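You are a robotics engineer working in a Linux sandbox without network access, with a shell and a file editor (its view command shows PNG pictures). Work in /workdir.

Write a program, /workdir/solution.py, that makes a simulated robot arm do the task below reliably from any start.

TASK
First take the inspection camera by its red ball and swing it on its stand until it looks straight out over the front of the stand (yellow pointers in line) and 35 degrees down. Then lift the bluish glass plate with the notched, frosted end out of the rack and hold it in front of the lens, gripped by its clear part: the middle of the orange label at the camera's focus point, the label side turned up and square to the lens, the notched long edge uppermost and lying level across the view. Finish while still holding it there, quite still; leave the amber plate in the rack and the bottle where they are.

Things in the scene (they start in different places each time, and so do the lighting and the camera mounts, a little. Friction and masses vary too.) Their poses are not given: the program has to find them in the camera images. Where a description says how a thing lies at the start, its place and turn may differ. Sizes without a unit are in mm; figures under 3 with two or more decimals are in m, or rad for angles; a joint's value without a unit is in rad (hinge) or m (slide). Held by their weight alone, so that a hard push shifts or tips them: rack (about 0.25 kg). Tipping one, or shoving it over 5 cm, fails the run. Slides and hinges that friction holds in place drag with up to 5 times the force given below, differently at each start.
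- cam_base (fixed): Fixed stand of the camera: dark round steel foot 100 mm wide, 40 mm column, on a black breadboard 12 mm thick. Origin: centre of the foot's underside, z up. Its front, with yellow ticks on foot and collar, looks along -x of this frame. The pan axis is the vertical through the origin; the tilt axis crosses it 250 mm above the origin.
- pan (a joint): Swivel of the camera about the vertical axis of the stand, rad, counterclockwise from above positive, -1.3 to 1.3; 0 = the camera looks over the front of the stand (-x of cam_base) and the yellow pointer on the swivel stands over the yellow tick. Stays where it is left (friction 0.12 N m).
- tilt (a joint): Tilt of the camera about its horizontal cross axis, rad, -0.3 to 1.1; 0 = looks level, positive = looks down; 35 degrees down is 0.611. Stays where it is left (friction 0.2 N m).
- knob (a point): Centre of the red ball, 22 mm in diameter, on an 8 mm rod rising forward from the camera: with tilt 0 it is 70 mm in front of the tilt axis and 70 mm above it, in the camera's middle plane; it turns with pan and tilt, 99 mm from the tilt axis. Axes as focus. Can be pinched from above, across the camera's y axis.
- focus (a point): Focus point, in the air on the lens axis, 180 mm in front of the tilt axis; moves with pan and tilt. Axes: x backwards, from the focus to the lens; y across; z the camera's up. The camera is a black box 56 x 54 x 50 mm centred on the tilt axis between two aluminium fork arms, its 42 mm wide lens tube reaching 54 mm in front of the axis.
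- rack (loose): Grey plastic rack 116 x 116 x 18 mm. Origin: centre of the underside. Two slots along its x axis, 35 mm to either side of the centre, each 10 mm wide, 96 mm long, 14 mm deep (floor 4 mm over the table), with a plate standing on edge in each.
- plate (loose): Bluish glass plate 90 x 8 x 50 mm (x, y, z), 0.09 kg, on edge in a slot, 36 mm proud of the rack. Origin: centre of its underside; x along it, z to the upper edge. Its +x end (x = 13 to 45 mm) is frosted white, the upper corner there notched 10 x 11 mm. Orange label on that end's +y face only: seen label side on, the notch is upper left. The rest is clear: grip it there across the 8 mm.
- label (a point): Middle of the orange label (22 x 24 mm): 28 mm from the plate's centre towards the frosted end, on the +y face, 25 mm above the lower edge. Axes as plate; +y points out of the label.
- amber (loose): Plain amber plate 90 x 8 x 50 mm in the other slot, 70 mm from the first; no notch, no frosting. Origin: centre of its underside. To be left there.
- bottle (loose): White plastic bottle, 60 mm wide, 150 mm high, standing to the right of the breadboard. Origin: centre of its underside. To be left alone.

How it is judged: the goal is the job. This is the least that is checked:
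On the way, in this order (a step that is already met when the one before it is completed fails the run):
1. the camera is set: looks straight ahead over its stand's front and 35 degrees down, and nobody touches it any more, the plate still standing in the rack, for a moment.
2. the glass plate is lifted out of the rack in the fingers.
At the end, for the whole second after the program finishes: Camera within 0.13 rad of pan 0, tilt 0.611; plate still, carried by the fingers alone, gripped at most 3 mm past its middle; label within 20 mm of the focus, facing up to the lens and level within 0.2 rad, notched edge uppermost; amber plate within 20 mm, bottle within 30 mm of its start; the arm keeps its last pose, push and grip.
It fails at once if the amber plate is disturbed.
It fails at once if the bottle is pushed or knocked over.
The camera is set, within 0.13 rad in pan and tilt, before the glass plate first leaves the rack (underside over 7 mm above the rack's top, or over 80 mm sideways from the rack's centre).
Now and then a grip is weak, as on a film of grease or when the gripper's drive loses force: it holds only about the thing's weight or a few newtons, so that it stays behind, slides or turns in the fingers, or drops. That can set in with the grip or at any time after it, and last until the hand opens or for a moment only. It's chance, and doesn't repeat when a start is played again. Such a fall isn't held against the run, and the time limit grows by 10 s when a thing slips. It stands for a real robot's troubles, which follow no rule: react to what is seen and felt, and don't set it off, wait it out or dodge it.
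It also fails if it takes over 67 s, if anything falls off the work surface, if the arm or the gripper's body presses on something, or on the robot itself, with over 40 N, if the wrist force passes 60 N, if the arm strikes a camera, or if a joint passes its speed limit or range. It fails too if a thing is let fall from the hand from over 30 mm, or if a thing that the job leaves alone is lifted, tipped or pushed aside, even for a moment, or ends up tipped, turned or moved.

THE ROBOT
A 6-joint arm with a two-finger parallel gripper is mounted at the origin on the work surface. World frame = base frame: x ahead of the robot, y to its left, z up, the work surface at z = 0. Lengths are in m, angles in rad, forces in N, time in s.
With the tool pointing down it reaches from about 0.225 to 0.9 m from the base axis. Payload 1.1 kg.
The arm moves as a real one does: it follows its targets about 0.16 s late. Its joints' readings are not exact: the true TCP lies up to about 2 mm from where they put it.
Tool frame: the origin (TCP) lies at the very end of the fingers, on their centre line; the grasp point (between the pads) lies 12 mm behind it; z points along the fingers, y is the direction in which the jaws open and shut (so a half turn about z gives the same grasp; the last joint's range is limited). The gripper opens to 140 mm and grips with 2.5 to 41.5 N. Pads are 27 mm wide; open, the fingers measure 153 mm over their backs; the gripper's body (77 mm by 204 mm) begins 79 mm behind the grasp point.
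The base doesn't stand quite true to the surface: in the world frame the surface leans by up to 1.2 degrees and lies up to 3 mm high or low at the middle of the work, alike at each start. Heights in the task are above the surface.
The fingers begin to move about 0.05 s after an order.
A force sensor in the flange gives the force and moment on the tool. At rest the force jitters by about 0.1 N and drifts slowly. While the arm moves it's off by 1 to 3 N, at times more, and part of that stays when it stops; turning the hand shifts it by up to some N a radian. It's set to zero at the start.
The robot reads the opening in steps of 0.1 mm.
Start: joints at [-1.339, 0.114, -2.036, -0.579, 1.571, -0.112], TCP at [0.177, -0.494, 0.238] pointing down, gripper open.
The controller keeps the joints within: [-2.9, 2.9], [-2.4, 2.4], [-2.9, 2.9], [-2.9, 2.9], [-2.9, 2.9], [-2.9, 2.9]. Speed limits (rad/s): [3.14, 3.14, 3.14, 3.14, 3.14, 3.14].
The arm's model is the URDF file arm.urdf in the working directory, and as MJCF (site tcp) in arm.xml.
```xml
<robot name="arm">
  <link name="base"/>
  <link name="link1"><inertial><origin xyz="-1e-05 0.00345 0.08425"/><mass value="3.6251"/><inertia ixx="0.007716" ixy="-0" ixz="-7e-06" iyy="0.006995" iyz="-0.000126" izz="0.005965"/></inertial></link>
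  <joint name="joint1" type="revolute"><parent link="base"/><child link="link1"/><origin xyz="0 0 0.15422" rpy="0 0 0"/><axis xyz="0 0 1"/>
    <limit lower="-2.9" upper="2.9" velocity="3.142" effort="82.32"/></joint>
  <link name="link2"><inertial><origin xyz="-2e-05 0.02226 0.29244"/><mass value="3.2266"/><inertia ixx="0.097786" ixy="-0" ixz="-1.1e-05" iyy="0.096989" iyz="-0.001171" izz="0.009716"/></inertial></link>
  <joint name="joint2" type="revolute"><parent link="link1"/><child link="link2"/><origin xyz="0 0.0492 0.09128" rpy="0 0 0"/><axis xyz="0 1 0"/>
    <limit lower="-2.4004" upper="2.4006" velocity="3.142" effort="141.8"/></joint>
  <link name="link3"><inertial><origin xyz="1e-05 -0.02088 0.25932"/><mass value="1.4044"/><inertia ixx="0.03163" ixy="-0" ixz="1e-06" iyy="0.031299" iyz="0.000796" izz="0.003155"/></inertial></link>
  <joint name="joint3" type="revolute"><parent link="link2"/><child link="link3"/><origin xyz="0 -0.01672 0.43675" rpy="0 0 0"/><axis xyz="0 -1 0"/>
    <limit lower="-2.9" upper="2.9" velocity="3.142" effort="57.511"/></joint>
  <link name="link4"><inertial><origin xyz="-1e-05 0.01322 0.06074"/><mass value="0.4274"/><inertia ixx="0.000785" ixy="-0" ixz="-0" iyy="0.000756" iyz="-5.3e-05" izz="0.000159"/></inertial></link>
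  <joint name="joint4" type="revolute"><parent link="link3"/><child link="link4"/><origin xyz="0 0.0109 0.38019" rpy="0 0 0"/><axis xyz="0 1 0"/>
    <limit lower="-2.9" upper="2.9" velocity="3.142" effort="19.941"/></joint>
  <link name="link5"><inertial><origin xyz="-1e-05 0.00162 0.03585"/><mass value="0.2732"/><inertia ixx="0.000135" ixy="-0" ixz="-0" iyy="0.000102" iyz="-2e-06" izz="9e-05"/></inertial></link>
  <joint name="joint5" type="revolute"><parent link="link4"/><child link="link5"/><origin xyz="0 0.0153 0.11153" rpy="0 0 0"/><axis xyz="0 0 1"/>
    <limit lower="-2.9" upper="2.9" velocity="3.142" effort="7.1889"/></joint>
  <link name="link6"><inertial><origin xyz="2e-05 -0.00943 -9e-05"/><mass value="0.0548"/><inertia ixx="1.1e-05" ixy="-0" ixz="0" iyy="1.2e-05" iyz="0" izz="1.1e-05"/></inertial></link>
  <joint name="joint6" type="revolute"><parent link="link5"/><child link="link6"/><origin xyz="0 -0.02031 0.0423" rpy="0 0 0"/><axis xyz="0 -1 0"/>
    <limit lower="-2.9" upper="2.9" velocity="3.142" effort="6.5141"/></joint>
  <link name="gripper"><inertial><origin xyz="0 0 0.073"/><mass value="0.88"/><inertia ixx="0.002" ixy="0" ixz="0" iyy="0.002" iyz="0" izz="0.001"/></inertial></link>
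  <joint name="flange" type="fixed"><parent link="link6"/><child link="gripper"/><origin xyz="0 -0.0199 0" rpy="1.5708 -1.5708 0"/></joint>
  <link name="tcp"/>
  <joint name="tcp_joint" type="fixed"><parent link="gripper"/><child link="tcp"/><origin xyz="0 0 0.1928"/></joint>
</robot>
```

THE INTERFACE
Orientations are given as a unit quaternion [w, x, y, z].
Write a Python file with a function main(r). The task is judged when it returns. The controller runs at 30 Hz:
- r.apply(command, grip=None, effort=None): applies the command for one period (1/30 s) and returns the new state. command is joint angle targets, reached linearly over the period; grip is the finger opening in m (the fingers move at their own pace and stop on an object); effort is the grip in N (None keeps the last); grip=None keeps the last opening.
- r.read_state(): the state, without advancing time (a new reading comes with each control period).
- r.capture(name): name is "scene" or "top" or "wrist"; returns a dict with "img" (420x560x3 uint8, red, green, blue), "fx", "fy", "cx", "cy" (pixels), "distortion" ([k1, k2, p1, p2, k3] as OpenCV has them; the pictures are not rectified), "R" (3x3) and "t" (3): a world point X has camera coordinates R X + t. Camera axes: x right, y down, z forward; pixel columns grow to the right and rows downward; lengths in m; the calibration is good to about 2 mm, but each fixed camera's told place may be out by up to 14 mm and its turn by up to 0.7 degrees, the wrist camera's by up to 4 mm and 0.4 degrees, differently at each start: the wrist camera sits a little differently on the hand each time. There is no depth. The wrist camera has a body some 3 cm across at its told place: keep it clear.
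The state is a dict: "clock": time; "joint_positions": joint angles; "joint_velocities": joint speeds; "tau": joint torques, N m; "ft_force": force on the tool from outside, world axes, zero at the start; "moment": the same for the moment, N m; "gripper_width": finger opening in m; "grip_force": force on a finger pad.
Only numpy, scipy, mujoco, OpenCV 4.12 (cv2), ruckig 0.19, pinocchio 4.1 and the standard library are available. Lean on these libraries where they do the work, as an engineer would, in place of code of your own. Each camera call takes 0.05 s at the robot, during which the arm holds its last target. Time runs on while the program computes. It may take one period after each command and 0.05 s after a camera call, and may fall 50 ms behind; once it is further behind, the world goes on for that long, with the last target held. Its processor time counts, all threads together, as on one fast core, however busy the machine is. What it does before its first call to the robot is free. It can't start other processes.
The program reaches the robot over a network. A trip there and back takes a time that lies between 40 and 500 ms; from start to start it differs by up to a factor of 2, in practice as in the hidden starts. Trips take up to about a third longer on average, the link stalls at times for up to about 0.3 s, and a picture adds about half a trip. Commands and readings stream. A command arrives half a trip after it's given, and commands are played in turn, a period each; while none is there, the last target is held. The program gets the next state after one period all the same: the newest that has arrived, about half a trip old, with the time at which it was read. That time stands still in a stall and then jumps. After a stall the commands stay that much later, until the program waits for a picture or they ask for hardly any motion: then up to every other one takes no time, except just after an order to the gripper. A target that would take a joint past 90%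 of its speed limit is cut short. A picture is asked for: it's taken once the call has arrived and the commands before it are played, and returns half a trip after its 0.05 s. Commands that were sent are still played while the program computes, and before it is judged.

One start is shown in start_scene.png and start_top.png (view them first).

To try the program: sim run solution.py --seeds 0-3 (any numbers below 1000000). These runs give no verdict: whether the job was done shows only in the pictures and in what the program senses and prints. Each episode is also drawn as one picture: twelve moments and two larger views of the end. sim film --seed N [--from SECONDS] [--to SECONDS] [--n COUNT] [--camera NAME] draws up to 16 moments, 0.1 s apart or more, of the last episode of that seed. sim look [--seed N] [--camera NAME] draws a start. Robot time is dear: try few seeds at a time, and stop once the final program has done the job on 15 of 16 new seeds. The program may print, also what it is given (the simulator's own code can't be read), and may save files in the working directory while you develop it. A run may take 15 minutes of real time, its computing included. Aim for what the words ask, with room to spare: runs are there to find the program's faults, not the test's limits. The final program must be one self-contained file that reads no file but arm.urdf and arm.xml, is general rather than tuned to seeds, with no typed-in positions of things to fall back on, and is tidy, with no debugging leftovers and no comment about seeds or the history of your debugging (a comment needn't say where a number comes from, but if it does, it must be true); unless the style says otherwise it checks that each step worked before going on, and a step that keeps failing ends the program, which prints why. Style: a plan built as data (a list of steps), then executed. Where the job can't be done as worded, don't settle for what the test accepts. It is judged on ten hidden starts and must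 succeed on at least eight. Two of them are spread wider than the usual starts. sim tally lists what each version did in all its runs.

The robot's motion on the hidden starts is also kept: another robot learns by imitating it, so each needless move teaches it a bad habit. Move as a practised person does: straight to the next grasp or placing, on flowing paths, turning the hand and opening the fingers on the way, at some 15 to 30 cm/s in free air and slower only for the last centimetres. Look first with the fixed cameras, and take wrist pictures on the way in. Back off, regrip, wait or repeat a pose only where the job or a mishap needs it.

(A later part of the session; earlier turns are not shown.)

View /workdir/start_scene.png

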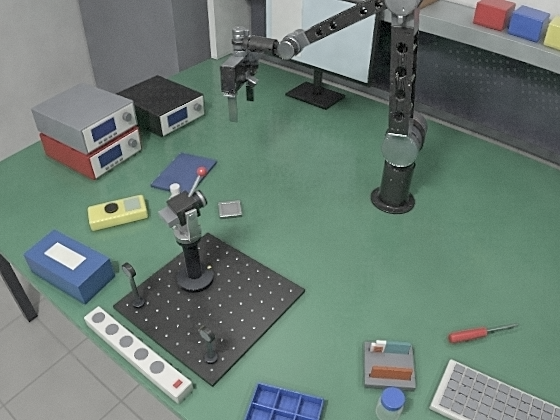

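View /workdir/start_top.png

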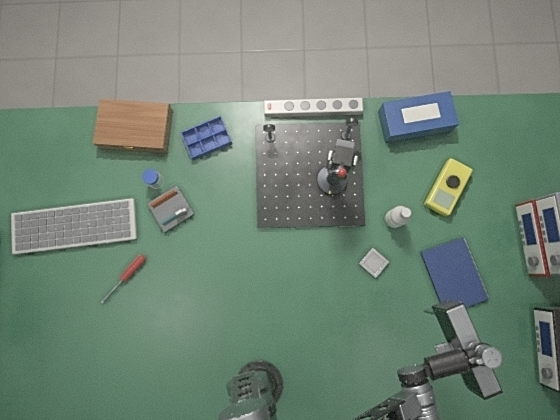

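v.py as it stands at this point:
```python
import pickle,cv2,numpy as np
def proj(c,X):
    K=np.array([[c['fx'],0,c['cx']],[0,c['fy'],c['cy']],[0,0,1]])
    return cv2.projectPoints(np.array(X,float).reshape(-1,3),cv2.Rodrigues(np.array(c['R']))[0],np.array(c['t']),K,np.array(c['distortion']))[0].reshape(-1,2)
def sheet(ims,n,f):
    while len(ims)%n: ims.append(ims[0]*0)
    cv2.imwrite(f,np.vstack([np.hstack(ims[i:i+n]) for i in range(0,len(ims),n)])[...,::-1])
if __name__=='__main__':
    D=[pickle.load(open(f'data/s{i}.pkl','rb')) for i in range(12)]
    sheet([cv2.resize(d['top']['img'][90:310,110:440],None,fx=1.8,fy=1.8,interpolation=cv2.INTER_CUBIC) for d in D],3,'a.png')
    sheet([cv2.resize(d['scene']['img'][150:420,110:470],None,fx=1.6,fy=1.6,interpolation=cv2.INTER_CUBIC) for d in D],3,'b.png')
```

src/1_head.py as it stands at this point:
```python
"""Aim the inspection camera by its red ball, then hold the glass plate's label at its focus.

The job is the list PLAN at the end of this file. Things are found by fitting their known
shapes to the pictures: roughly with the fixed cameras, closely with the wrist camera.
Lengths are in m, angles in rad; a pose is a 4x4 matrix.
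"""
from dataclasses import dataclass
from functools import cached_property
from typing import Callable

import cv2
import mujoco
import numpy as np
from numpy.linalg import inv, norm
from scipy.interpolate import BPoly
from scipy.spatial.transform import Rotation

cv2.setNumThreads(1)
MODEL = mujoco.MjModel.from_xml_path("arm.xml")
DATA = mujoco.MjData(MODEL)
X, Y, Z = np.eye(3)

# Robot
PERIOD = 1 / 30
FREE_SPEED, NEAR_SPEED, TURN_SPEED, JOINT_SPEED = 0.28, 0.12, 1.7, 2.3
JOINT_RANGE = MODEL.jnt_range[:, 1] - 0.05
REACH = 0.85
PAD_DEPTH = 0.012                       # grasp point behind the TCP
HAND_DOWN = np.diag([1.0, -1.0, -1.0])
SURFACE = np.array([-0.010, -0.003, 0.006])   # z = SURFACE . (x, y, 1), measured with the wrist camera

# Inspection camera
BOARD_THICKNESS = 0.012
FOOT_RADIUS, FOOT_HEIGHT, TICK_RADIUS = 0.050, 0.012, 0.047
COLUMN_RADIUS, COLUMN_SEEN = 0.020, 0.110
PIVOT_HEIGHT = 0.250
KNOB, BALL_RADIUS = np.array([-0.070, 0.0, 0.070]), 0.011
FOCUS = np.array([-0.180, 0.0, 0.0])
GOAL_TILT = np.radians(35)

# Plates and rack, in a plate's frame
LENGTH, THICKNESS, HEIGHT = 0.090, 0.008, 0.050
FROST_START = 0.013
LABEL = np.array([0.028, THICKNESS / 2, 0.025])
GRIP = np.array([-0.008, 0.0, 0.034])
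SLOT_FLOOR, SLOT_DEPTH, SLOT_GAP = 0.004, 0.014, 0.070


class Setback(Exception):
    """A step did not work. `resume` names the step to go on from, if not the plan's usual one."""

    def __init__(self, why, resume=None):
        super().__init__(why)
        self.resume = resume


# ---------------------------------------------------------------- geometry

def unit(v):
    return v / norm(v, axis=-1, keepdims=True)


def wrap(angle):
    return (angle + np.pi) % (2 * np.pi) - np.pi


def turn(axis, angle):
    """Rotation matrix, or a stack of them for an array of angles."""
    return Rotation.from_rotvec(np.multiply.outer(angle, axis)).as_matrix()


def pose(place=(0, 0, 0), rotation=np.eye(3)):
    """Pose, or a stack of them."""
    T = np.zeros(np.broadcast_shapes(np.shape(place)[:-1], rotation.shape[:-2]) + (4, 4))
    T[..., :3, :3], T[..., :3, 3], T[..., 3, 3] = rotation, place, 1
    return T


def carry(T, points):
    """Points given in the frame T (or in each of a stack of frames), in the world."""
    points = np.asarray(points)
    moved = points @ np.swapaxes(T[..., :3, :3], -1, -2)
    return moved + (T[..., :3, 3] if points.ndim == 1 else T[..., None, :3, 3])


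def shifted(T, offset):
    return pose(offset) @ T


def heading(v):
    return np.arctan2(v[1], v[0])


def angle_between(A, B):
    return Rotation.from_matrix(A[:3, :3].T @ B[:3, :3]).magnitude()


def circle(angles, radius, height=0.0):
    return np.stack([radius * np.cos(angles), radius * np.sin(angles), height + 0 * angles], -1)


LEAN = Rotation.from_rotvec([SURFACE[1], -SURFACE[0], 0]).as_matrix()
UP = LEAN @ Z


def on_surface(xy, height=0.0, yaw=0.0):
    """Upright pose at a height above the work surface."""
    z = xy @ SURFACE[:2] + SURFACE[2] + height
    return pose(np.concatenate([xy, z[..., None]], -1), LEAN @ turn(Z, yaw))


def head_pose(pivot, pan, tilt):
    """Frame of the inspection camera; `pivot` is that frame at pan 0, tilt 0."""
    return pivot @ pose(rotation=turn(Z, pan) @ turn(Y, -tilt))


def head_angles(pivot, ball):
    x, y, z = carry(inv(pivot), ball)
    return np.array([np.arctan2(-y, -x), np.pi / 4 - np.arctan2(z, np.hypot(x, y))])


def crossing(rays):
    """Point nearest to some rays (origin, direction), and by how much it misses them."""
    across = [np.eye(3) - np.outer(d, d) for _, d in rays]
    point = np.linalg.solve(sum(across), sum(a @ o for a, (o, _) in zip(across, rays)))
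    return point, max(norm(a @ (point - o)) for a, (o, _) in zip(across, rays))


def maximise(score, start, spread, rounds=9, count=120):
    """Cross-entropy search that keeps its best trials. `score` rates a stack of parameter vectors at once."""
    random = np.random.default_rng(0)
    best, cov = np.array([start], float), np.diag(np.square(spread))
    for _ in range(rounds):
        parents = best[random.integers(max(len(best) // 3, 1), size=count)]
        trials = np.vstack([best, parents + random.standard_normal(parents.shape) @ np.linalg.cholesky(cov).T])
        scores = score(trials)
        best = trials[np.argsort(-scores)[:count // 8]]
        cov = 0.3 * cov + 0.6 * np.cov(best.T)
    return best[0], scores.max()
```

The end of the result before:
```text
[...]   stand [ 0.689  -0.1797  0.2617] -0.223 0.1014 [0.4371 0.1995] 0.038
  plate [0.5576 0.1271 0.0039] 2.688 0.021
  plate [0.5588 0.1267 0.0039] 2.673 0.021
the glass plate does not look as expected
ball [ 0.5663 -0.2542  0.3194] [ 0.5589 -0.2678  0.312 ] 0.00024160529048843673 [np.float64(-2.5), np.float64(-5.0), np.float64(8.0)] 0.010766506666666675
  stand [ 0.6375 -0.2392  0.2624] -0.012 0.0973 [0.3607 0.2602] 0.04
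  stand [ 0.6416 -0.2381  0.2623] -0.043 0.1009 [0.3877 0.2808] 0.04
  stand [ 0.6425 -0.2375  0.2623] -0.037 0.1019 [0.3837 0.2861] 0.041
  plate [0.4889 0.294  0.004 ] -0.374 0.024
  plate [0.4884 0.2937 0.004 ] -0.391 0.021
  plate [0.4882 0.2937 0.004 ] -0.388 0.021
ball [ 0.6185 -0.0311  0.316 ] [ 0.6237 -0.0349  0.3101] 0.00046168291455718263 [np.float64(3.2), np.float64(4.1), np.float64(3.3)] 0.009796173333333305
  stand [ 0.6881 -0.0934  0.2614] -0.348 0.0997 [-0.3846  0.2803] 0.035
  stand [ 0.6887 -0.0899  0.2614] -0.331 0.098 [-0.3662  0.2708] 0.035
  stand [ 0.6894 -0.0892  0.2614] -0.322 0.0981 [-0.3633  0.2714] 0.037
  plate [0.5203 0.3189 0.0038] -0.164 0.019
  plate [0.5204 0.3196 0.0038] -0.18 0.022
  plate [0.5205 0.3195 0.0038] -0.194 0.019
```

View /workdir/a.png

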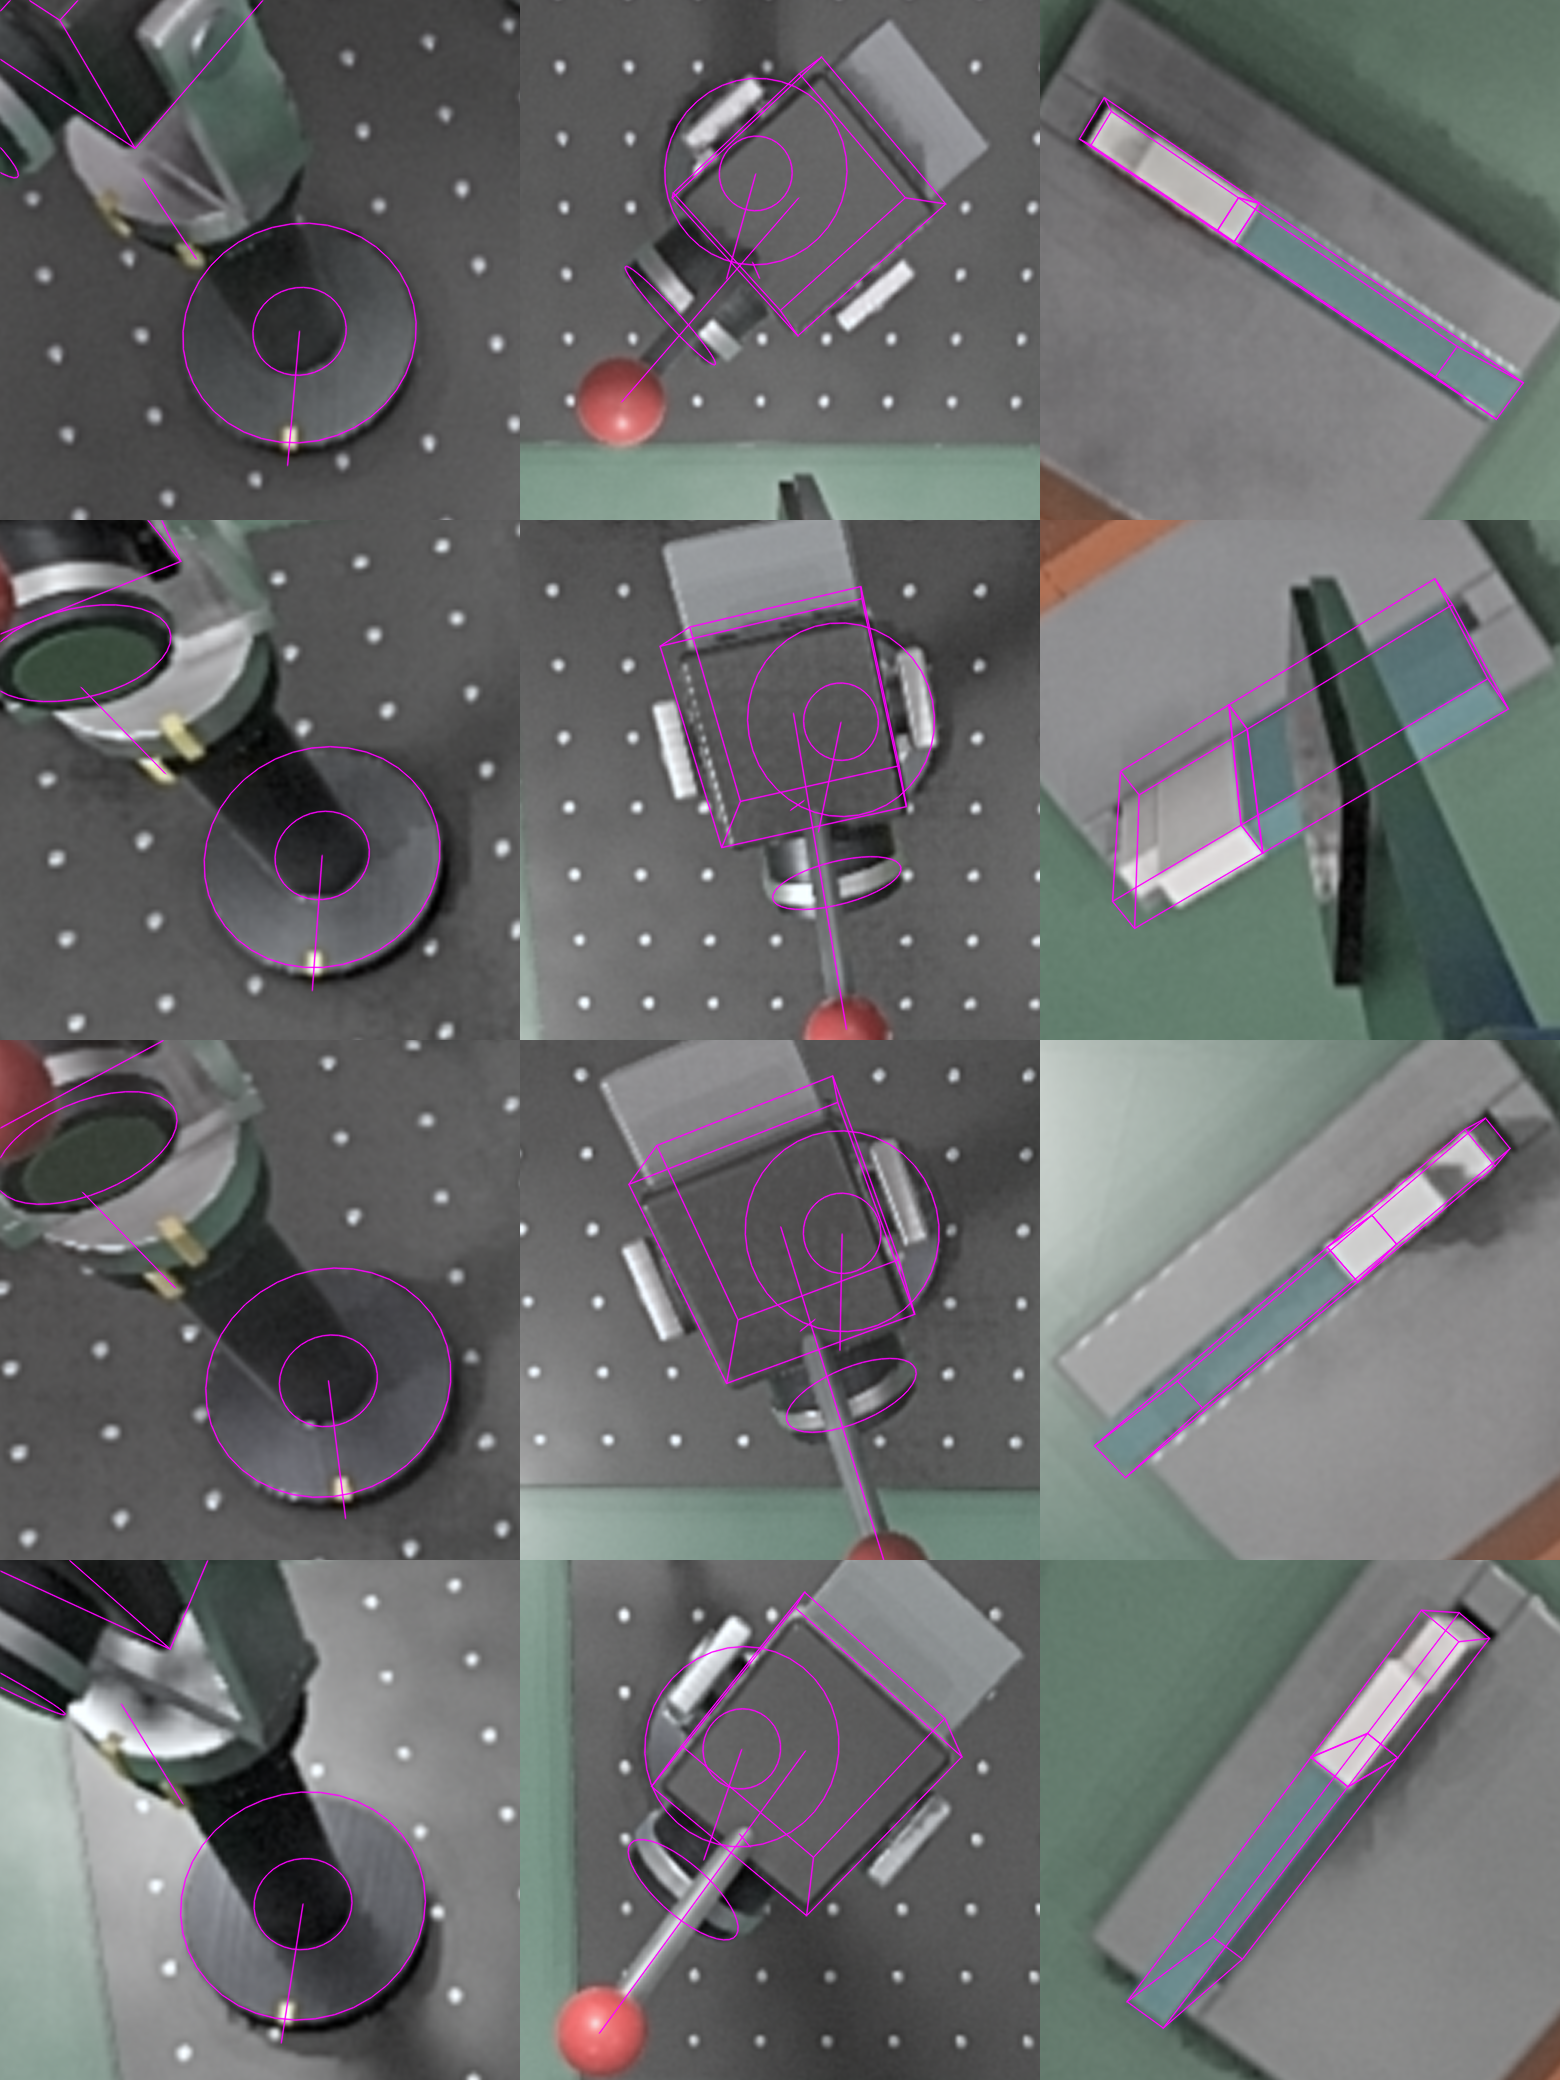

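```bash
cd /workdir; sed -i 's/0.050, 0.012, 0.047/0.050, 0.016, 0.046/' src/1_head.py
cat > src/3_arm.py <<'E'
# ---------------------------------------------------------------- the arm

def forward(q):
    DATA.qpos[:] = q
    mujoco.mj_kinematics(MODEL, DATA)
    return pose(DATA.site_xpos[0], DATA.site_xmat[0].reshape(3, 3))


def inverse(hand, q):
    """Joint angles near q that give this pose of the hand."""
    jacobian = np.zeros((6, 6))
    for _ in range(60):
        now = forward(q)
        error = np.append(hand[:3, 3] - now[:3, 3], cv2.Rodrigues(hand[:3, :3] @ now[:3, :3].T)[0])
        if abs(error).max() < 5e-5:
            if (abs(q) < JOINT_RANGE).all():
                return q
            break
        mujoco.mj_comPos(MODEL, DATA)
        mujoco.mj_jacSite(MODEL, DATA, jacobian[:3], jacobian[3:], 0)
        step = np.linalg.solve(jacobian.T @ jacobian + 1e-6 * np.eye(6), jacobian.T @ error)
        q = q + step * min(1, 0.3 / abs(step).max())
    raise Setback("the pose is out of the arm's reach")


def coordinates(hand):
    """A hand pose as place, lean from the vertical and yaw, the yaw unwound as the last joint must turn."""
    axis = np.cross(-Z, hand[:3, 2])
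    lean = axis / max(norm(axis), 1e-9) * np.arctan2(norm(axis), -hand[2, 2])
    yaw = heading(Rotation.from_rotvec(-lean).apply(hand[:3, 0]))
    bearing = heading(hand[:3, 3])
    return np.r_[hand[:3, 3], lean[:2], bearing + wrap(yaw - bearing)]


def hand_at(c):
    lean = Rotation.from_rotvec(c[..., 3:6] * [1, 1, 0]).as_matrix()
    return pose(c[..., :3], lean @ turn(Z, c[..., 5]) @ HAND_DOWN)


def between(a, b, share):
    return hand_at((1 - share) * coordinates(a) + share * coordinates(b))


def curve(*corners):
    """Hand poses along a smooth curve that rounds off the corners between the first and the last."""
    degree = min(2, len(corners) - 1)
    knots = np.pad(np.linspace(0, 1, len(corners) - degree + 1), degree, "edge")
    spline = BSpline(knots, [coordinates(c) for c in corners], degree)
    return hand_at(spline(np.linspace(0, 1, 10 * len(corners))))


def backed(hand, distance):
    return hand @ pose(-distance * Z)


class Arm:
    """Streams smooth motions to the robot and takes its pictures."""

    def __init__(self, robot):
        self.robot = robot
        self.state = robot.read_state()
        self.q = np.array(self.state["joint_positions"])
        self.corrections = {}

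    @property
    def hand(self):
        return forward(self.q)

    @property
    def opening(self):
        return self.state["gripper_width"]

    @property
    def force(self):
        return np.array(self.state["ft_force"])

    def look(self, camera):
        view = View(self.robot.capture(camera))
        view.pose = view.pose @ self.corrections.get(camera, np.eye(4))
        self.state = self.robot.read_state()
        return view

    def send(self, q, **gripper):
        self.q = q
        self.state = self.robot.apply(q, **gripper)

    def trajectory(self, poses, speed, ramp):
        """Joint targets, one per period, along the poses and within the speed limits."""
        joints = [self.q]
        for hand in poses[1:]:
            joints.append(inverse(hand, joints[-1]))
        joints = np.array(joints)
        turns = Rotation.from_matrix(poses[:, :3, :3])
        times = np.r_[0, np.cumsum(np.maximum.reduce([norm(np.diff(poses[:, :3, 3], axis=0), axis=1) / speed,
                                                      (turns[1:] * turns[:-1].inv()).magnitude() / TURN_SPEED,
                                                      abs(np.diff(joints, axis=0)).max(1) / JOINT_SPEED]))]
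        window = np.hanning(round(ramp / PERIOD) + 2)[1:-1]
        ticks = PERIOD * np.arange(2 - len(window), np.ceil(times[-1] / PERIOD) + len(window))
        return np.transpose([np.convolve(np.interp(ticks, times, q), window / window.sum(), "valid")
                             for q in joints.T])

    def move(self, poses, speed=FREE_SPEED, ramp=0.4, opening=None, trouble=lambda: None):
        """Follow the poses; brake and raise a Setback as soon as `trouble` names one."""
        for q in self.trajectory(poses, speed, ramp):
            step = q - self.q
            self.send(q, grip=opening)
            opening = None
            if why := trouble():
                for share in (0.7, 0.4, 0.15):
                    self.send(self.q + share * step)
                raise Setback(why)

    def resistance(self, limit):
        """A watch for `move` on the force that builds up from now on."""
        before = self.force
        return lambda: norm(self.force - before) > limit and "the hand met too much resistance"

    def wait(self, until, most):
        for _ in range(round(most / PERIOD)):
            if until():
                return True
            self.send(self.q)
        return until()

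    def settle(self, within=0.001):
        goal = self.hand[:3, 3]
        self.wait(lambda: norm(forward(self.state["joint_positions"])[:3, 3] - goal) < within, 0.6)

    def grip(self, width, effort):
        """Close the fingers on a thing of this width."""
        self.send(self.q, grip=0.0, effort=effort)
        self.wait(lambda: self.opening < width + 0.002 and self.state["grip_force"] > 0.6 * effort
                  or self.opening < width - 0.004, 1.2)
        if abs(self.opening - width) > 0.003:
            raise Setback(f"the fingers closed to {1000 * self.opening:.0f} mm, not {1000 * width:.0f} mm")

    def release(self, opening):
        self.send(self.q, grip=opening)
        self.wait(lambda: self.opening > opening - 0.01, 1.0)


E
sed -i 's/import BPoly/import BSpline/' src/1_head.py
cat > src/4_job.py <<'E'
# ---------------------------------------------------------------- the job

HAND_BOXES = np.array([[[0, 0, -0.135], [0.039, 0.102, 0.044]],        # centre and half sizes: body,
                       [[0, 0, -0.045], [0.014, 0.030, 0.045]],        # fingers,
                       [[0.065, 0.013, -0.172], [0.040, 0.020, 0.020]]])  # wrist camera
BALL_OPENING, BALL_EFFORT, BALL_PITCH = 0.055, 25.0, 0.3
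PLATE_OPENING, PLATE_EFFORT = 0.036, 30.0
LABEL_AT_FOCUS = pose(FOCUS, turn(Z, -np.pi / 2)) @ pose(-LABEL)
PLATE_GRIPS = [pose(GRIP, turn(Z, yaw) @ HAND_DOWN) @ pose(PAD_DEPTH * Z) for yaw in (0, np.pi)]


class Job:
    """What is known of the scene, and the actions that the plan is made of."""

    def __init__(self, robot):
        self.arm = Arm(robot)
        self.foot = None            # rough place of the stand
        self.pivot = None           # the inspection camera's frame at pan 0, tilt 0
        self.ball = None
        self.ball_ray = None        # line of sight to the ball from the last viewpoint
        self.plate = None           # where the glass plate rests
        self.block = CLEAR_IN_RACK  # the part of it that shows there
        self.grip = None            # the hand's pose in the plate's frame

    @property
    def head(self):
        return head_pose(self.pivot, *head_angles(self.pivot, self.ball))

    def clearance(self, hands):
        """Gap between the hand and the inspection camera on its stand, for each of the poses."""
        spheres = np.vstack([carry(self.head, [KNOB, [0, 0, 0], [-0.04, 0, 0], [0.04, 0, 0]]),
                             carry(self.pivot, np.outer([-0.05, -0.09, -0.13, -0.17, -0.21], Z))])
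        radii = [BALL_RADIUS, 0.050, 0.027, 0.033, 0.045, 0.038, 0.025, 0.025, 0.025]
        outside = abs(carry(inv(hands), spheres)[:, :, None] - HAND_BOXES[:, 0]) - HAND_BOXES[:, 1]
        return (norm(np.maximum(outside, 0), axis=-1).min(2) - radii).min(1)

    def route(self, leave, arrive):
        """Curve from the hand's pose through two lists of corners, bowed out as far as the stand requires."""
        corners = [self.arm.hand, *leave]
        middle = between(corners[-1], arrive[0], 0.5)
        away = unit((middle[:3, 3] - self.pivot[:3, 3]) * [1, 1, 0])
        routes = []
        for bow in (0, 0.03, 0.06, 0.10, 0.15):
            hands = curve(*corners, shifted(middle, bow * away), *arrive)
            gaps = self.clearance(hands)
            from_ends = norm(hands[:, None, :3, 3] - hands[[0, -1], :3, 3], axis=-1)
            wanted = np.minimum(0.03, (gaps[[0, -1]] + 0.1 * from_ends).min(1) - 0.004)
            if (gaps >= wanted).all():
                return hands
            routes.append(((gaps - wanted).min(), hands))
        return max(routes, key=lambda r: r[0])[1]

    def survey(self):
        arm = self.arm
        arm.corrections.clear()
        top, scene, wrist = (arm.look(camera) for camera in ("top", "scene", "wrist"))
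        shift = arm.hand[:3, :3] @ fit_mount_shift(wrist, arm.hand, arm.opening)
        arm.corrections["wrist"] = pose(shift @ wrist.pose[:3, :3])
        self.ball, pixel = spot_ball(top, scene)
        self.first_sight = scene, pixel
        self.foot = fit_foot(scene, self.ball, 0.13)
        self.plate = spot_racked_plate(top)

    # -- the inspection camera

    def ball_grip(self, ball):
        pan, _ = head_angles(self.pivot, ball)
        rotation = self.pivot[:3, :3] @ turn(Z, pan) @ turn(Y, -BALL_PITCH) @ HAND_DOWN
        return pose(ball, rotation) @ pose((PAD_DEPTH + 0.002) * Z)

    def sight_stand(self):
        arm = self.arm
        facing = on_surface(self.foot, BOARD_THICKNESS + PIVOT_HEIGHT, heading(self.foot) / 2)
        sideways = 0.5 * carry(inv(facing), self.ball)[1] - 0.03
        viewpoint = facing @ pose([-0.195, sideways, 0.095], turn(Y, -0.45) @ HAND_DOWN)
        arm.move(curve(arm.hand, viewpoint), opening=BALL_OPENING)
        view = arm.look("wrist")
        self.pivot = fit_stand(view, self.foot)
        self.ball = fit_ball(view, self.ball)
        self.ball_ray = view.eye, unit(self.ball - view.eye)

    def sight_ball(self):
        arm = self.arm
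        above = backed(self.ball_grip(self.ball), 0.05)
        arm.move(curve(arm.hand, shifted(between(arm.hand, above, 0.65), 0.02 * Z), above))
        view = arm.look("wrist")
        self.ball, miss = crossing([self.ball_ray, (view.eye, unit(fit_ball(view, self.ball) - view.eye))])
        rod = self.ball - self.pivot[:3, 3]
        excess = norm(rod) - norm(KNOB)
        print('miss', miss, 'excess', excess, 'angles', head_angles(self.pivot, self.ball), 'yaw', heading(self.pivot[:, 0]))  # DEV
        if miss > 0.005 or abs(excess) > 0.009:
            raise Setback("the ball and the stand do not fit together")
        self.pivot = shifted(self.pivot, 0.7 * excess * unit(rod))
        self.ball = self.ball - 0.3 * excess * unit(rod)
        scene, pixel = self.first_sight
        arm.corrections["scene"] = pose(scene.miss(pixel, self.ball) @ scene.pose[:3, :3])

    def pinch_ball(self):
        arm = self.arm
        grip = self.ball_grip(self.ball)
        arm.move(curve(arm.hand, backed(grip, 0.025), grip), NEAR_SPEED, 0.25, trouble=arm.resistance(15))
        arm.settle(0.008)
        arm.grip(2 * BALL_RADIUS, BALL_EFFORT)

    def swing_camera(self):
        arm = self.arm
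        pans, tilts = np.linspace(head_angles(self.pivot, self.ball), [0, GOAL_TILT], 25).T
        balls = carry(head_pose(self.pivot, pans, tilts), KNOB)
        resistance = arm.resistance(35)
        arm.move(np.array([self.ball_grip(ball) for ball in balls]), 0.08,
                 trouble=lambda: arm.opening < 1.6 * BALL_RADIUS and "the ball slipped out" or resistance())
        arm.settle(0.002)
        self.ball = balls[-1]

    def check_camera(self):
        arm = self.arm
        arm.send(arm.q, grip=BALL_OPENING)
        wrist, scene = arm.look("wrist"), arm.look("scene")
        near = fit_ball(wrist, self.ball)
        pixel = min(red_spots(scene, 1.15), key=lambda p: norm(p - scene.project(near)))
        b, miss = crossing([(wrist.eye, unit(near - wrist.eye)), scene.ray(pixel)])
        print('after', head_angles(self.pivot, near), head_angles(self.pivot, b), miss, (near - self.ball) @ wrist.pose[:3, :3])  # DEV

    # -- the glass plate

    def choose_grip(self):
        """Of the two ways round to take the plate, the one with less turning of the hand."""
        def turning(grip):
            take, show = self.plate @ grip, self.head @ LABEL_AT_FOCUS @ grip
            yaws = [coordinates(hand)[5] for hand in (self.arm.hand, take, show)]
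            return abs(yaws[1] - heading(take[:3, 3])) > 2.55, abs(np.diff(yaws)).sum()
        return min(PLATE_GRIPS, key=turning)

    def sight_plate(self):
        arm = self.arm
        self.grip = self.choose_grip()
        above = backed(self.plate @ self.grip, 0.075)
        off_ball = backed(arm.hand, 0.055)
        arm.move(self.route([backed(arm.hand, 0.01), off_ball], [backed(above, 0.05), above]))
        arm.send(arm.q, grip=PLATE_OPENING)
        self.plate = fit_resting_plate(arm.look("wrist"), self.plate, self.block)

    def take_plate(self):
        arm = self.arm
        grip = self.plate @ self.grip
        arm.move(curve(arm.hand, backed(grip, 0.055), backed(grip, 0.02), grip), NEAR_SPEED, 0.25,
                 trouble=arm.resistance(12))
        arm.settle(0.004)
        arm.grip(THICKNESS, PLATE_EFFORT)

    def present_plate(self):
        arm = self.arm
        show = self.head @ LABEL_AT_FOCUS @ self.grip
        before = shifted(show, self.pivot[:3, :3] @ [-0.03, 0.04, 0])
        arm.move(self.route([backed(arm.hand, 0.005), backed(arm.hand, 0.11)], [before, show]), 0.24, 0.5,
                 trouble=lambda: arm.opening < THICKNESS / 2 and "the plate slipped out")
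        arm.settle()

    def check_plate(self):
        self.arm.look("scene"), self.arm.look("wrist")


# ---------------------------------------------------------------- the plan

@dataclass
class Step:
    name: str
    action: Callable


PLAN = [Step(n, getattr(Job, n)) for n in "survey sight_stand sight_ball pinch_ball swing_camera check_camera sight_plate take_plate present_plate check_plate".split()]


def main(r):
    job = Job(r)
    for step in PLAN:
        step.action(job)
        print(step.name, job.arm.state["clock"])
E
cat > src/harness.py <<'E'

import pickle, time, os, traceback
np.set_printoptions(precision=4,suppress=True,linewidth=150)
class Rec:
    def __init__(s,r): s.r=r; s.log=[]; s.shots=[]; s.hook=None
    def read_state(s): return s.r.read_state()
    def apply(s,q,grip=None,effort=None):
        if s.hook: grip,effort=s.hook(s,q,grip,effort)
        st=s.r.apply(q,grip=grip,effort=effort); s.log.append((np.array(q),grip,st)); return st
    def capture(s,n):
        c=s.r.capture(n); s.shots.append((n,c,s.r.read_state(),s.snap())); return c
    def snap(s):
        j=JOBS[0]; return {**{k:v for k,v in vars(j).items() if isinstance(v,np.ndarray)},'corr':dict(j.arm.corrections),'hand':j.arm.hand}
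JOBS=[]; _init=Job.__init__
def _i(self,r): JOBS.append(self); _init(self,r)
Job.__init__=_i
_main=main
HOOK=None; AFTER=True
def main(r):
    R=Rec(r); R.hook=HOOK
    try:
        _main(R)
        if AFTER:   # independent look at the pointers from the front
            j=JOBS[0]; a=j.arm; R.n=len(R.shots)
            v=j.pivot@pose([-.19,.013,-.04],turn(Y,-.9)@HAND_DOWN)
            a.move(curve(a.hand,shifted(a.hand,-.12*j.pivot[:3,0]+.03*Z),shifted(v,-.05*j.pivot[:3,0]),v)); a.settle(); a.look('wrist')
    except Exception: traceback.print_exc(file=__import__('sys').stdout)
    pickle.dump({'log':R.log,'shots':R.shots},open('data/last.pkl','wb'))
E
cat > go.sh <<'E'
# usage: go.sh extra_file seeds...
x=$1; shift
cat src/[1-4]_*.py | grep -v '# DEV' > solution.py
cat src/[1-4]_*.py src/harness.py $x > dev.py
for s in "$@"; do sim run dev.py --seeds $s | grep -v '^1 run'; mv data/last.pkl data/r$s.pkl; done
E
bash go.sh /dev/null 0 5
```

```text
seed 0: ran (17.47 s, 0.06 s of it while the program computed)
  peaks (forces smoothed over 0.04 s; joint_speed as a share of its limit): {'wrist_N': 21.49, 'joint_speed': 0.63}
  printed:
    survey 0.6667
    sight_stand 2.925
    miss 0.00037318509822792997 excess -0.0002527293064161912 angles [0.4378 0.1857] yaw -0.23946657972993676
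    sight_ball 4.0
    pinch_ball 5.2083
    swing_camera 6.9083
    after [0.0277 0.5913] [0.0313 0.5379] 1.2424500448359475e-05 [ 0.0027 -0.0005 -0.0019]
    check_camera 7.425
    sight_plate 9.45
    take_plate 10.95
    present_plate 13.3833
    check_plate 13.8583
seed 0 drawn, picture: /workdir/pics/film_17_0.png
seed 5: ran (13.52 s, 0.07 s of it while the program computed)
  peaks (forces smoothed over 0.04 s; joint_speed as a share of its limit): {'wrist_N': 20.89, 'joint_speed': 0.64}
  printed:
    survey 0.5583
    sight_stand 2.7417
    miss 0.000686892373100887 excess 0.0012954614589748559 angles [-0.7582  0.0464] yaw -0.350365956932494
    sight_ball 4.0
    pinch_ball 5.1667
    swing_camera 7.2
    after [-0.0089  0.5742] [-0.0014  0.5159] 0.0011619380684976786 [-0.0009 -0.0006 -0.0036]
    check_camera 7.65
    sight_plate 9.975
    take_plate 11.3333
    Traceback (most recent call last):
      File "/workdir/dev.py", line 793, in main
        _main(R)
        ~~~~~^^^
      File "/workdir/dev.py", line 770, in main
        step.action(job)
        ~~~~~~~~~~~^^^^^
      File "/workdir/dev.py", line 748, in present_plate
        arm.move(self.route([backed(arm.hand, 0.005), backed(arm.hand, 0.11)], [before, show]), 0.24, 0.5,
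        ~~~~~~~~^^^^^^^^^^^^^^^^^^^^^^^^^^^^^^^^^^^^^^^^^^^^^^^^^^^^^^^^^^^^^^^^^^^^^^^^^^^^^^^^^^^^^^^^^^
      File "/workdir/dev.py", line 563, in move
        raise Setback(why)
    program.Setback: the plate slipped out
seed 5 drawn, picture: /workdir/pics/film_18_5.png
```

```bash
cd /workdir; cat > lg.py <<'E'
import sys,pickle;from solution import *
np.set_printoptions(precision=1,suppress=True,linewidth=150)
d=pickle.load(open(f'data/r{sys.argv[1]}.pkl','rb'));a,b,k=map(float,sys.argv[2:5])
for q,g,s in [x for x in d['log'] if a<x[2]['clock']<b][::int(k)]:
    p=forward(s['joint_positions'])[:3,3];print('%.2f'%s['clock'],p*1000,(forward(q)[:3,3]-p)*1000,'F',s['ft_force'],'w %.1f g %.1f'%(s['gripper_width']*1000,s['grip_force']))
E
python lg.py 0 4.4 7.8 3; echo; python lg.py 5 10.6 14 2
```

View /workdir/pics/film_17_0.png

View /workdir/pics/film_18_5.png

```text
4.44 [ 597.7 -199.9  351.8] [  8.8   2.3 -32. ] F [-11.7  -7.3  -2.2] w 55.0 g 0.0
4.54 [ 600.5 -199.1  341.4] [  9.1   2.2 -31.9] F [-11.7  -6.1  -2.7] w 55.0 g 0.0
4.63 [ 603.3 -198.2  330.2] [  7.5   1.6 -25.1] F [-11.8  -6.5  -2.9] w 55.0 g 0.0
4.74 [ 606.9 -197.4  317.7] [  4.    0.8 -12.8] F [-11.8  -7.5  -2.9] w 55.0 g 0.0
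4.83 [ 609.  -196.8  309.4] [ 1.9  0.2 -4.5] F [-11.7  -7.   -3.4] w 55.0 g 0.0
4.94 [ 610.3 -196.5  305.3] [ 0.6 -0.1 -0.4] F [-11.7  -6.5  -3. ] w 55.0 g 0.0
5.04 [ 610.9 -196.6  305.4] [ 0.1  0.  -0.5] F [-12.3  -7.2  -2.8] w 50.3 g 0.0
5.14 [ 611.  -196.7  305.6] [-0.1  0.1 -0.7] F [-12.2  -6.9  -3.1] w 31.4 g 0.0
5.24 [ 611.  -196.7  305.5] [-0.1  0.1 -0.7] F [-11.9  -7.3  -2.7] w 20.8 g 25.0
5.34 [ 611.  -196.7  305.5] [-0.6  0.7 -1.3] F [-11.7  -7.5  -2.4] w 20.8 g 25.0
5.43 [ 611.  -196.7  305.5] [-2.6  2.9 -3.9] F [-12.6  -7.   -2. ] w 20.8 g 25.0
5.53 [ 611.1 -196.8  305.5] [-5.9  7.1 -8.5] F [-13.8  -7.3   0.1] w 20.8 g 25.0
5.63 [ 611.1 -196.6  305.5] [ -9.1  12.  -13.8] F [-14.1  -7.7   3.8] w 20.8 g 25.0
5.74 [ 610.6 -194.1  305.4] [-11.1  14.7 -19.2] F [-10.5  -6.9   9.5] w 20.8 g 25.0
5.84 [ 608.5 -190.3  303. ] [-10.8  16.4 -22.3] F [-12.7  -7.   10.5] w 20.8 g 25.0
5.93 [ 605.6 -186.4  298.9] [ -9.1  18.1 -23.7] F [-15.7  -5.9  12.8] w 20.8 g 25.0
6.04 [ 602.6 -181.7  293.3] [ -6.5  18.5 -23.2] F [-20.   -7.2  14.5] w 20.8 g 25.0
6.14 [ 600.  -177.   287.5] [ -4.1  16.8 -20.4] F [-22.6  -6.5  14.4] w 20.8 g 25.0
6.24 [ 598.3 -171.6  281.9] [ -2.4  12.3 -15.6] F [-24.7  -5.7  13.2] w 20.8 g 25.0
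6.33 [ 597.2 -167.1  276.7] [ -1.3   7.8 -10.5] F [-23.4  -5.4  12.5] w 20.8 g 25.0
6.44 [ 596.7 -163.7  272.9] [-0.8  4.5 -6.6] F [-22.2  -4.6  10.7] w 20.8 g 25.0
6.53 [ 596.7 -162.6  271.7] [-0.8  3.3 -5.5] F [-22.1  -5.   11.1] w 20.8 g 25.0
6.64 [ 596.7 -162.3  271.4] [-0.8  3.  -5.2] F [-21.9  -4.4  11.2] w 20.8 g 25.0
6.74 [ 596.7 -162.2  271.4] [-0.8  2.9 -5.1] F [-22.1  -3.8  11. ] w 20.8 g 25.0
6.83 [ 596.7 -162.2  271.4] [-0.8  2.9 -5.1] F [-21.9  -3.8  11. ] w 20.8 g 25.0
6.93 [ 596.7 -162.2  271.4] [-0.8  2.9 -5.1] F [-22.   -3.9  11.1] w 20.8 g 25.0
7.52 [ 595.6 -158.9  265.3] [-0.1 -0.3  2.4] F [-8.8 -3.6 -3.1] w 55.0 g 0.0
7.62 [ 595.6 -158.9  265.3] [-2.6  0.9 11.6] F [-8.9 -3.3 -3.5] w 55.0 g 0.0
7.72 [ 595.3 -158.8  265. ] [-7.6  8.1 26.6] F [-9.  -3.3 -3.4] w 55.0 g 0.0

10.61 [593.  170.9  69.5] [ -0.7  -0.  -30.7] F [-2.9 -3.6 -0. ] w 36.0 g 0.0
10.68 [592.6 170.9  61.4] [ -0.4  -0.1 -29.9] F [-2.6 -3.8  0.5] w 36.0 g 0.0
10.74 [592.5 170.9  53.5] [ -0.4  -0.1 -26.5] F [-2.5 -3.4  0.3] w 36.0 g 0.0
10.81 [592.4 170.9  45.7] [ -0.3  -0.1 -20. ] F [-1.8 -3.3 -0.2] w 36.0 g 0.0
10.88 [592.2 170.8  38. ] [ -0.1  -0.  -12.5] F [-2.5 -4.5 -0.1] w 36.0 g 0.0
10.94 [591.8 170.8  31.6] [ 0.3  0.1 -6.1] F [-2.1 -4.4 -0.4] w 36.0 g 0.0
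11.01 [591.5 170.7  27.6] [ 0.6  0.1 -2.1] F [-2.5 -4.2 -0.5] w 36.0 g 0.0
11.07 [591.6 170.7  26.1] [ 0.5  0.1 -0.5] F [-2.  -3.9  0.2] w 36.0 g 0.0
11.13 [591.9 170.8  25.9] [ 0.1  0.  -0.4] F [-2.3 -4.   0.2] w 36.0 g 0.0
11.21 [592.2 170.9  26.1] [-0.1 -0.  -0.6] F [-2.1 -4.3 -0. ] w 28.6 g 0.0
11.27 [592.3 170.9  26.2] [-0.2 -0.1 -0.6] F [-2.2 -4.2 -0. ] w 17.6 g 0.0
11.33 [592.3 170.9  26.2] [-0.2 -0.1 -0.6] F [-1.8 -4.6  0.7] w 7.9 g 30.0
11.41 [592.3 170.9  26.2] [-0.2 -0.1 -0.4] F [-2.5 -4.   1.2] w 7.9 g 30.0
11.47 [592.4 170.9  26.2] [-0.2 -0.1  1.1] F [-3.2 -4.1  1.6] w 7.9 g 30.0
11.54 [592.4 171.   26.1] [-0.1 -0.1  5.3] F [-2.2 -4.2  0.8] w 8.0 g 9.5
11.61 [592.3 171.   26. ] [ 0.2 -0.1 13.4] F [-1.6 -3.6  0.2] w 8.0 g 4.3
11.68 [592.3 170.9  26. ] [ 0.5 -0.  25.2] F [-1.5 -4.  -0.3] w 8.0 g 4.1
11.74 [591.4 170.8  27.1] [ 1.4 -0.3 38.6] F [-2.4 -3.7 -1.7] w 8.0 g 4.1
11.81 [590.6 170.8  31. ] [ 1.8 -1.5 50.2] F [-3.3 -3.6 -1.9] w 8.0 g 4.1
11.88 [590.5 170.7  39. ] [ 0.6 -4.7 57.2] F [-2.2 -4.9 -0.5] w 8.0 g 4.1
11.94 [591.1 170.7  50.7] [ -2.3 -10.5  59. ] F [-1.8 -3.5 -1.1] w 7.9 g 4.0
12.01 [591.5 170.5  64.8] [ -6.4 -19.2  56. ] F [-2.  -3.5 -0.7] w 2.1 g 0.0
12.07 [591.5 169.4  80.1] [ -8.6 -23.3  46.4] F [-2.9 -2.3 -1.4] w 0.5 g 0.0
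```

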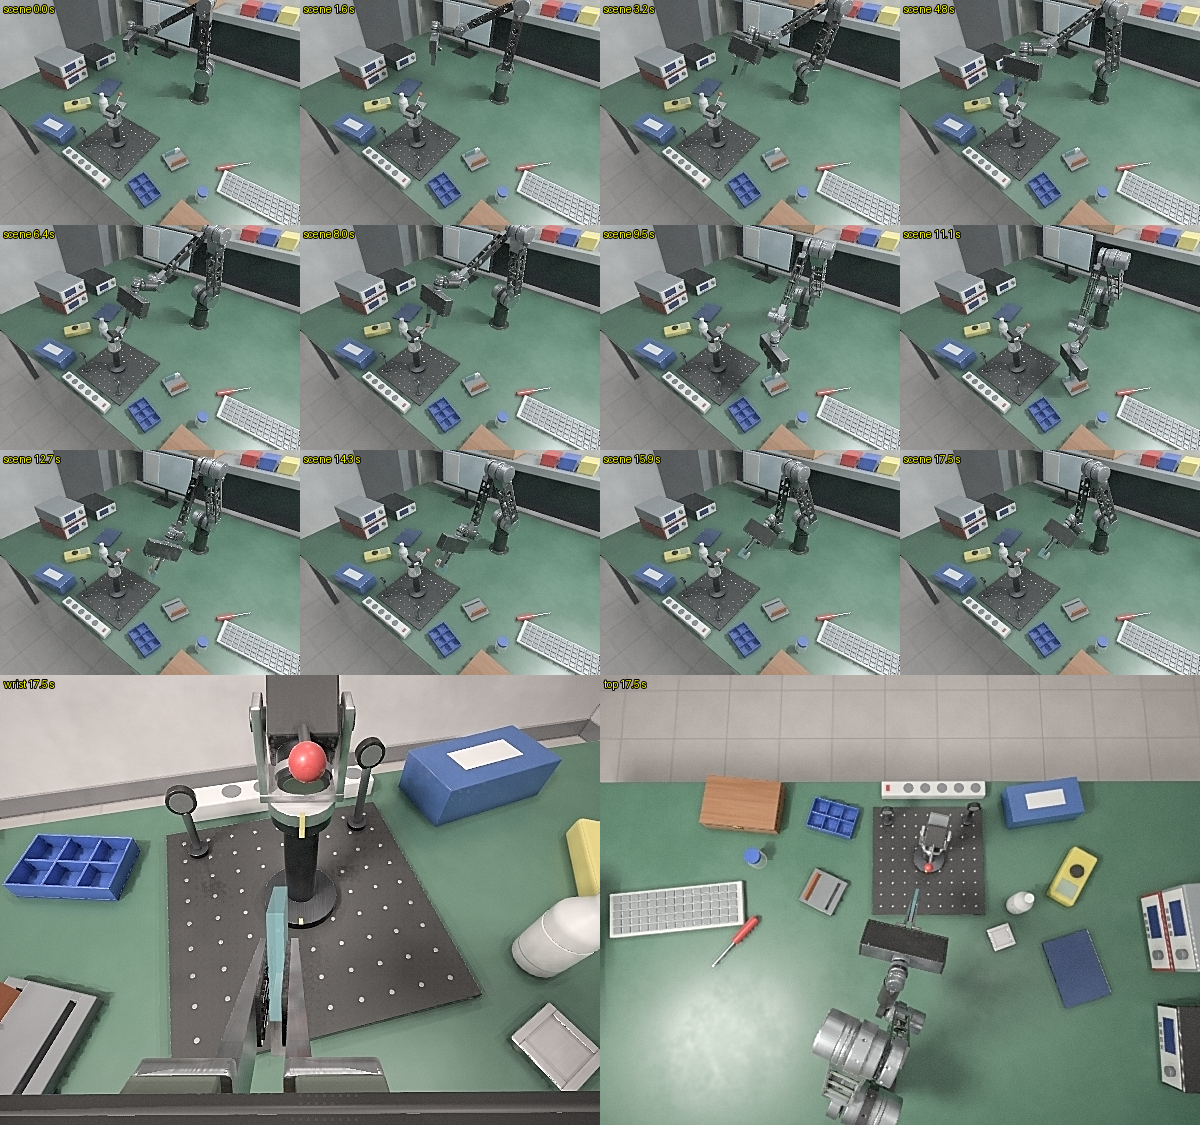

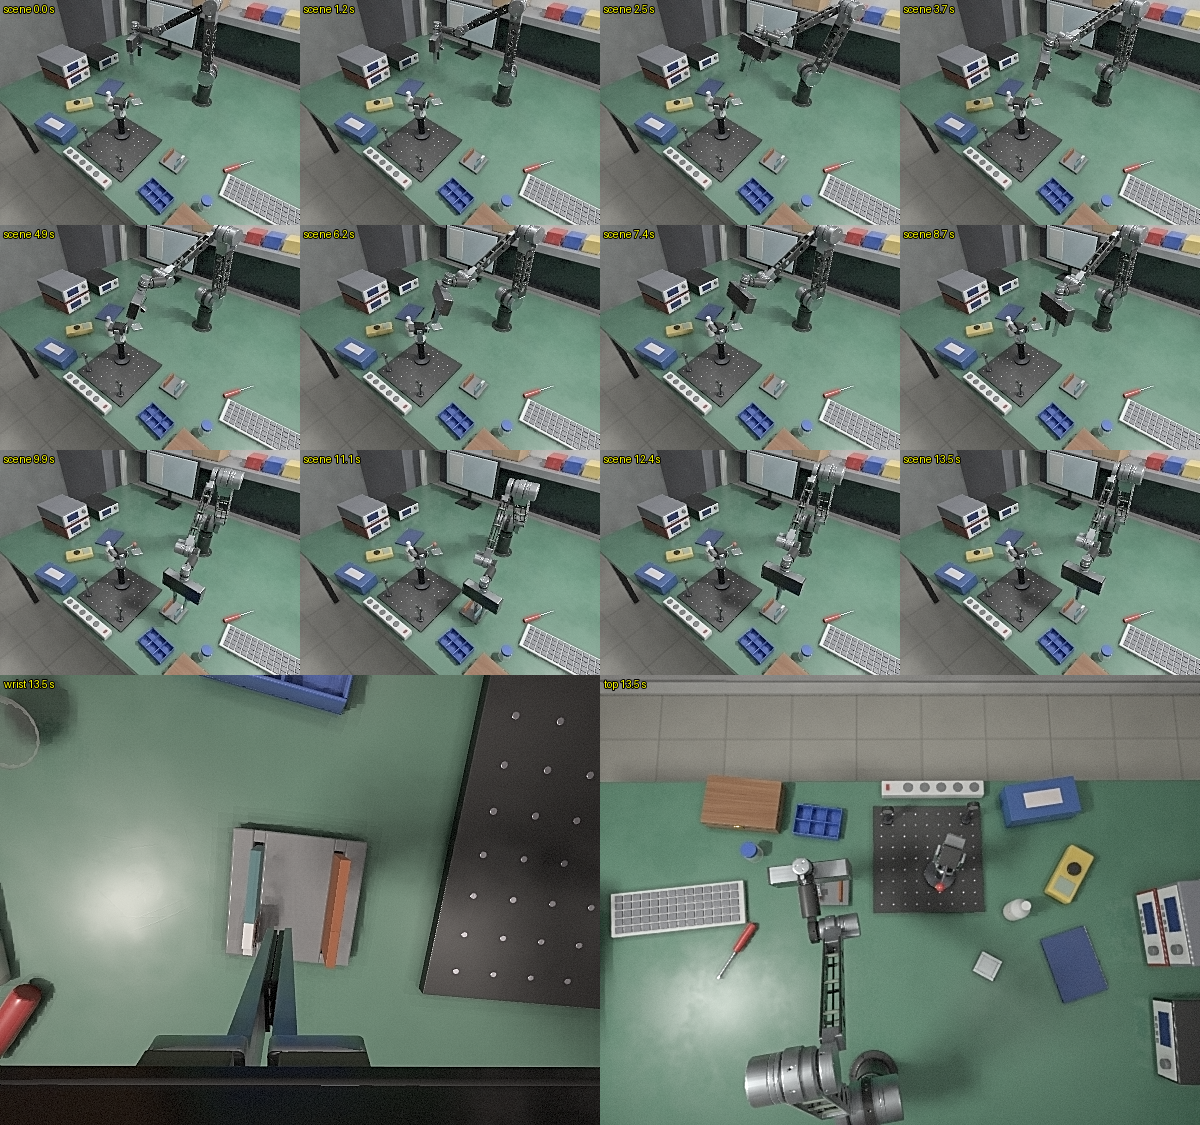

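```bash
cd /workdir; cat > fin.py <<'E'
import sys,pickle;from solution import *
from v import sheet
exec(open('draw.py').read())
np.set_printoptions(precision=3,suppress=True,linewidth=150)
def load(s): return pickle.load(open(f'data/r{s}.pkl','rb'))['shots']
def mk(sh,corr=None):
    v=View(sh[1]);v.pose=v.pose@(corr or sh[3]['corr']).get(sh[0],np.eye(4));return v
if __name__=='__main__':
  ims=[]
  for s in sys.argv[1:]:
    S=load(s);k=S[-1][3];pv=k['pivot'];v=mk(S[-1])
    b=fit_ball(v,k['ball']);d=unit(b-v.eye);o=v.eye-pv[:3,3];t=-o@d-np.sqrt((o@d)**2-o@o+.099**2);print(s,'front view pan, tilt',head_angles(pv,v.eye+t*d))
    sc=[x for x in S[:-1] if x[0]=='scene'][-1];w=[x for x in S[:-1] if x[0]=='wrist'][-1]
    P=forward(w[2]['joint_positions'])@inv(k['grip'])
    ims+=[crop(mk(sc),carry(P,[0,0,.05]),[],130,400),crop(mk(sc),carry(P,[0,0,.025]),plate_lines(P),60,400),crop(mk(w),carry(P,[0,0,.04]),[],200,400),crop(mk(w),carry(P,[0,0,.04]),plate_lines(P),200,400),crop(v,carry(pv,[-.03,0,-.07]),[],80,400)]
  sheet(ims,5,'a.png')
E
python fin.py 0
```

View /workdir/a.png

```text
0 front view pan, tilt [0.031 0.557]
```

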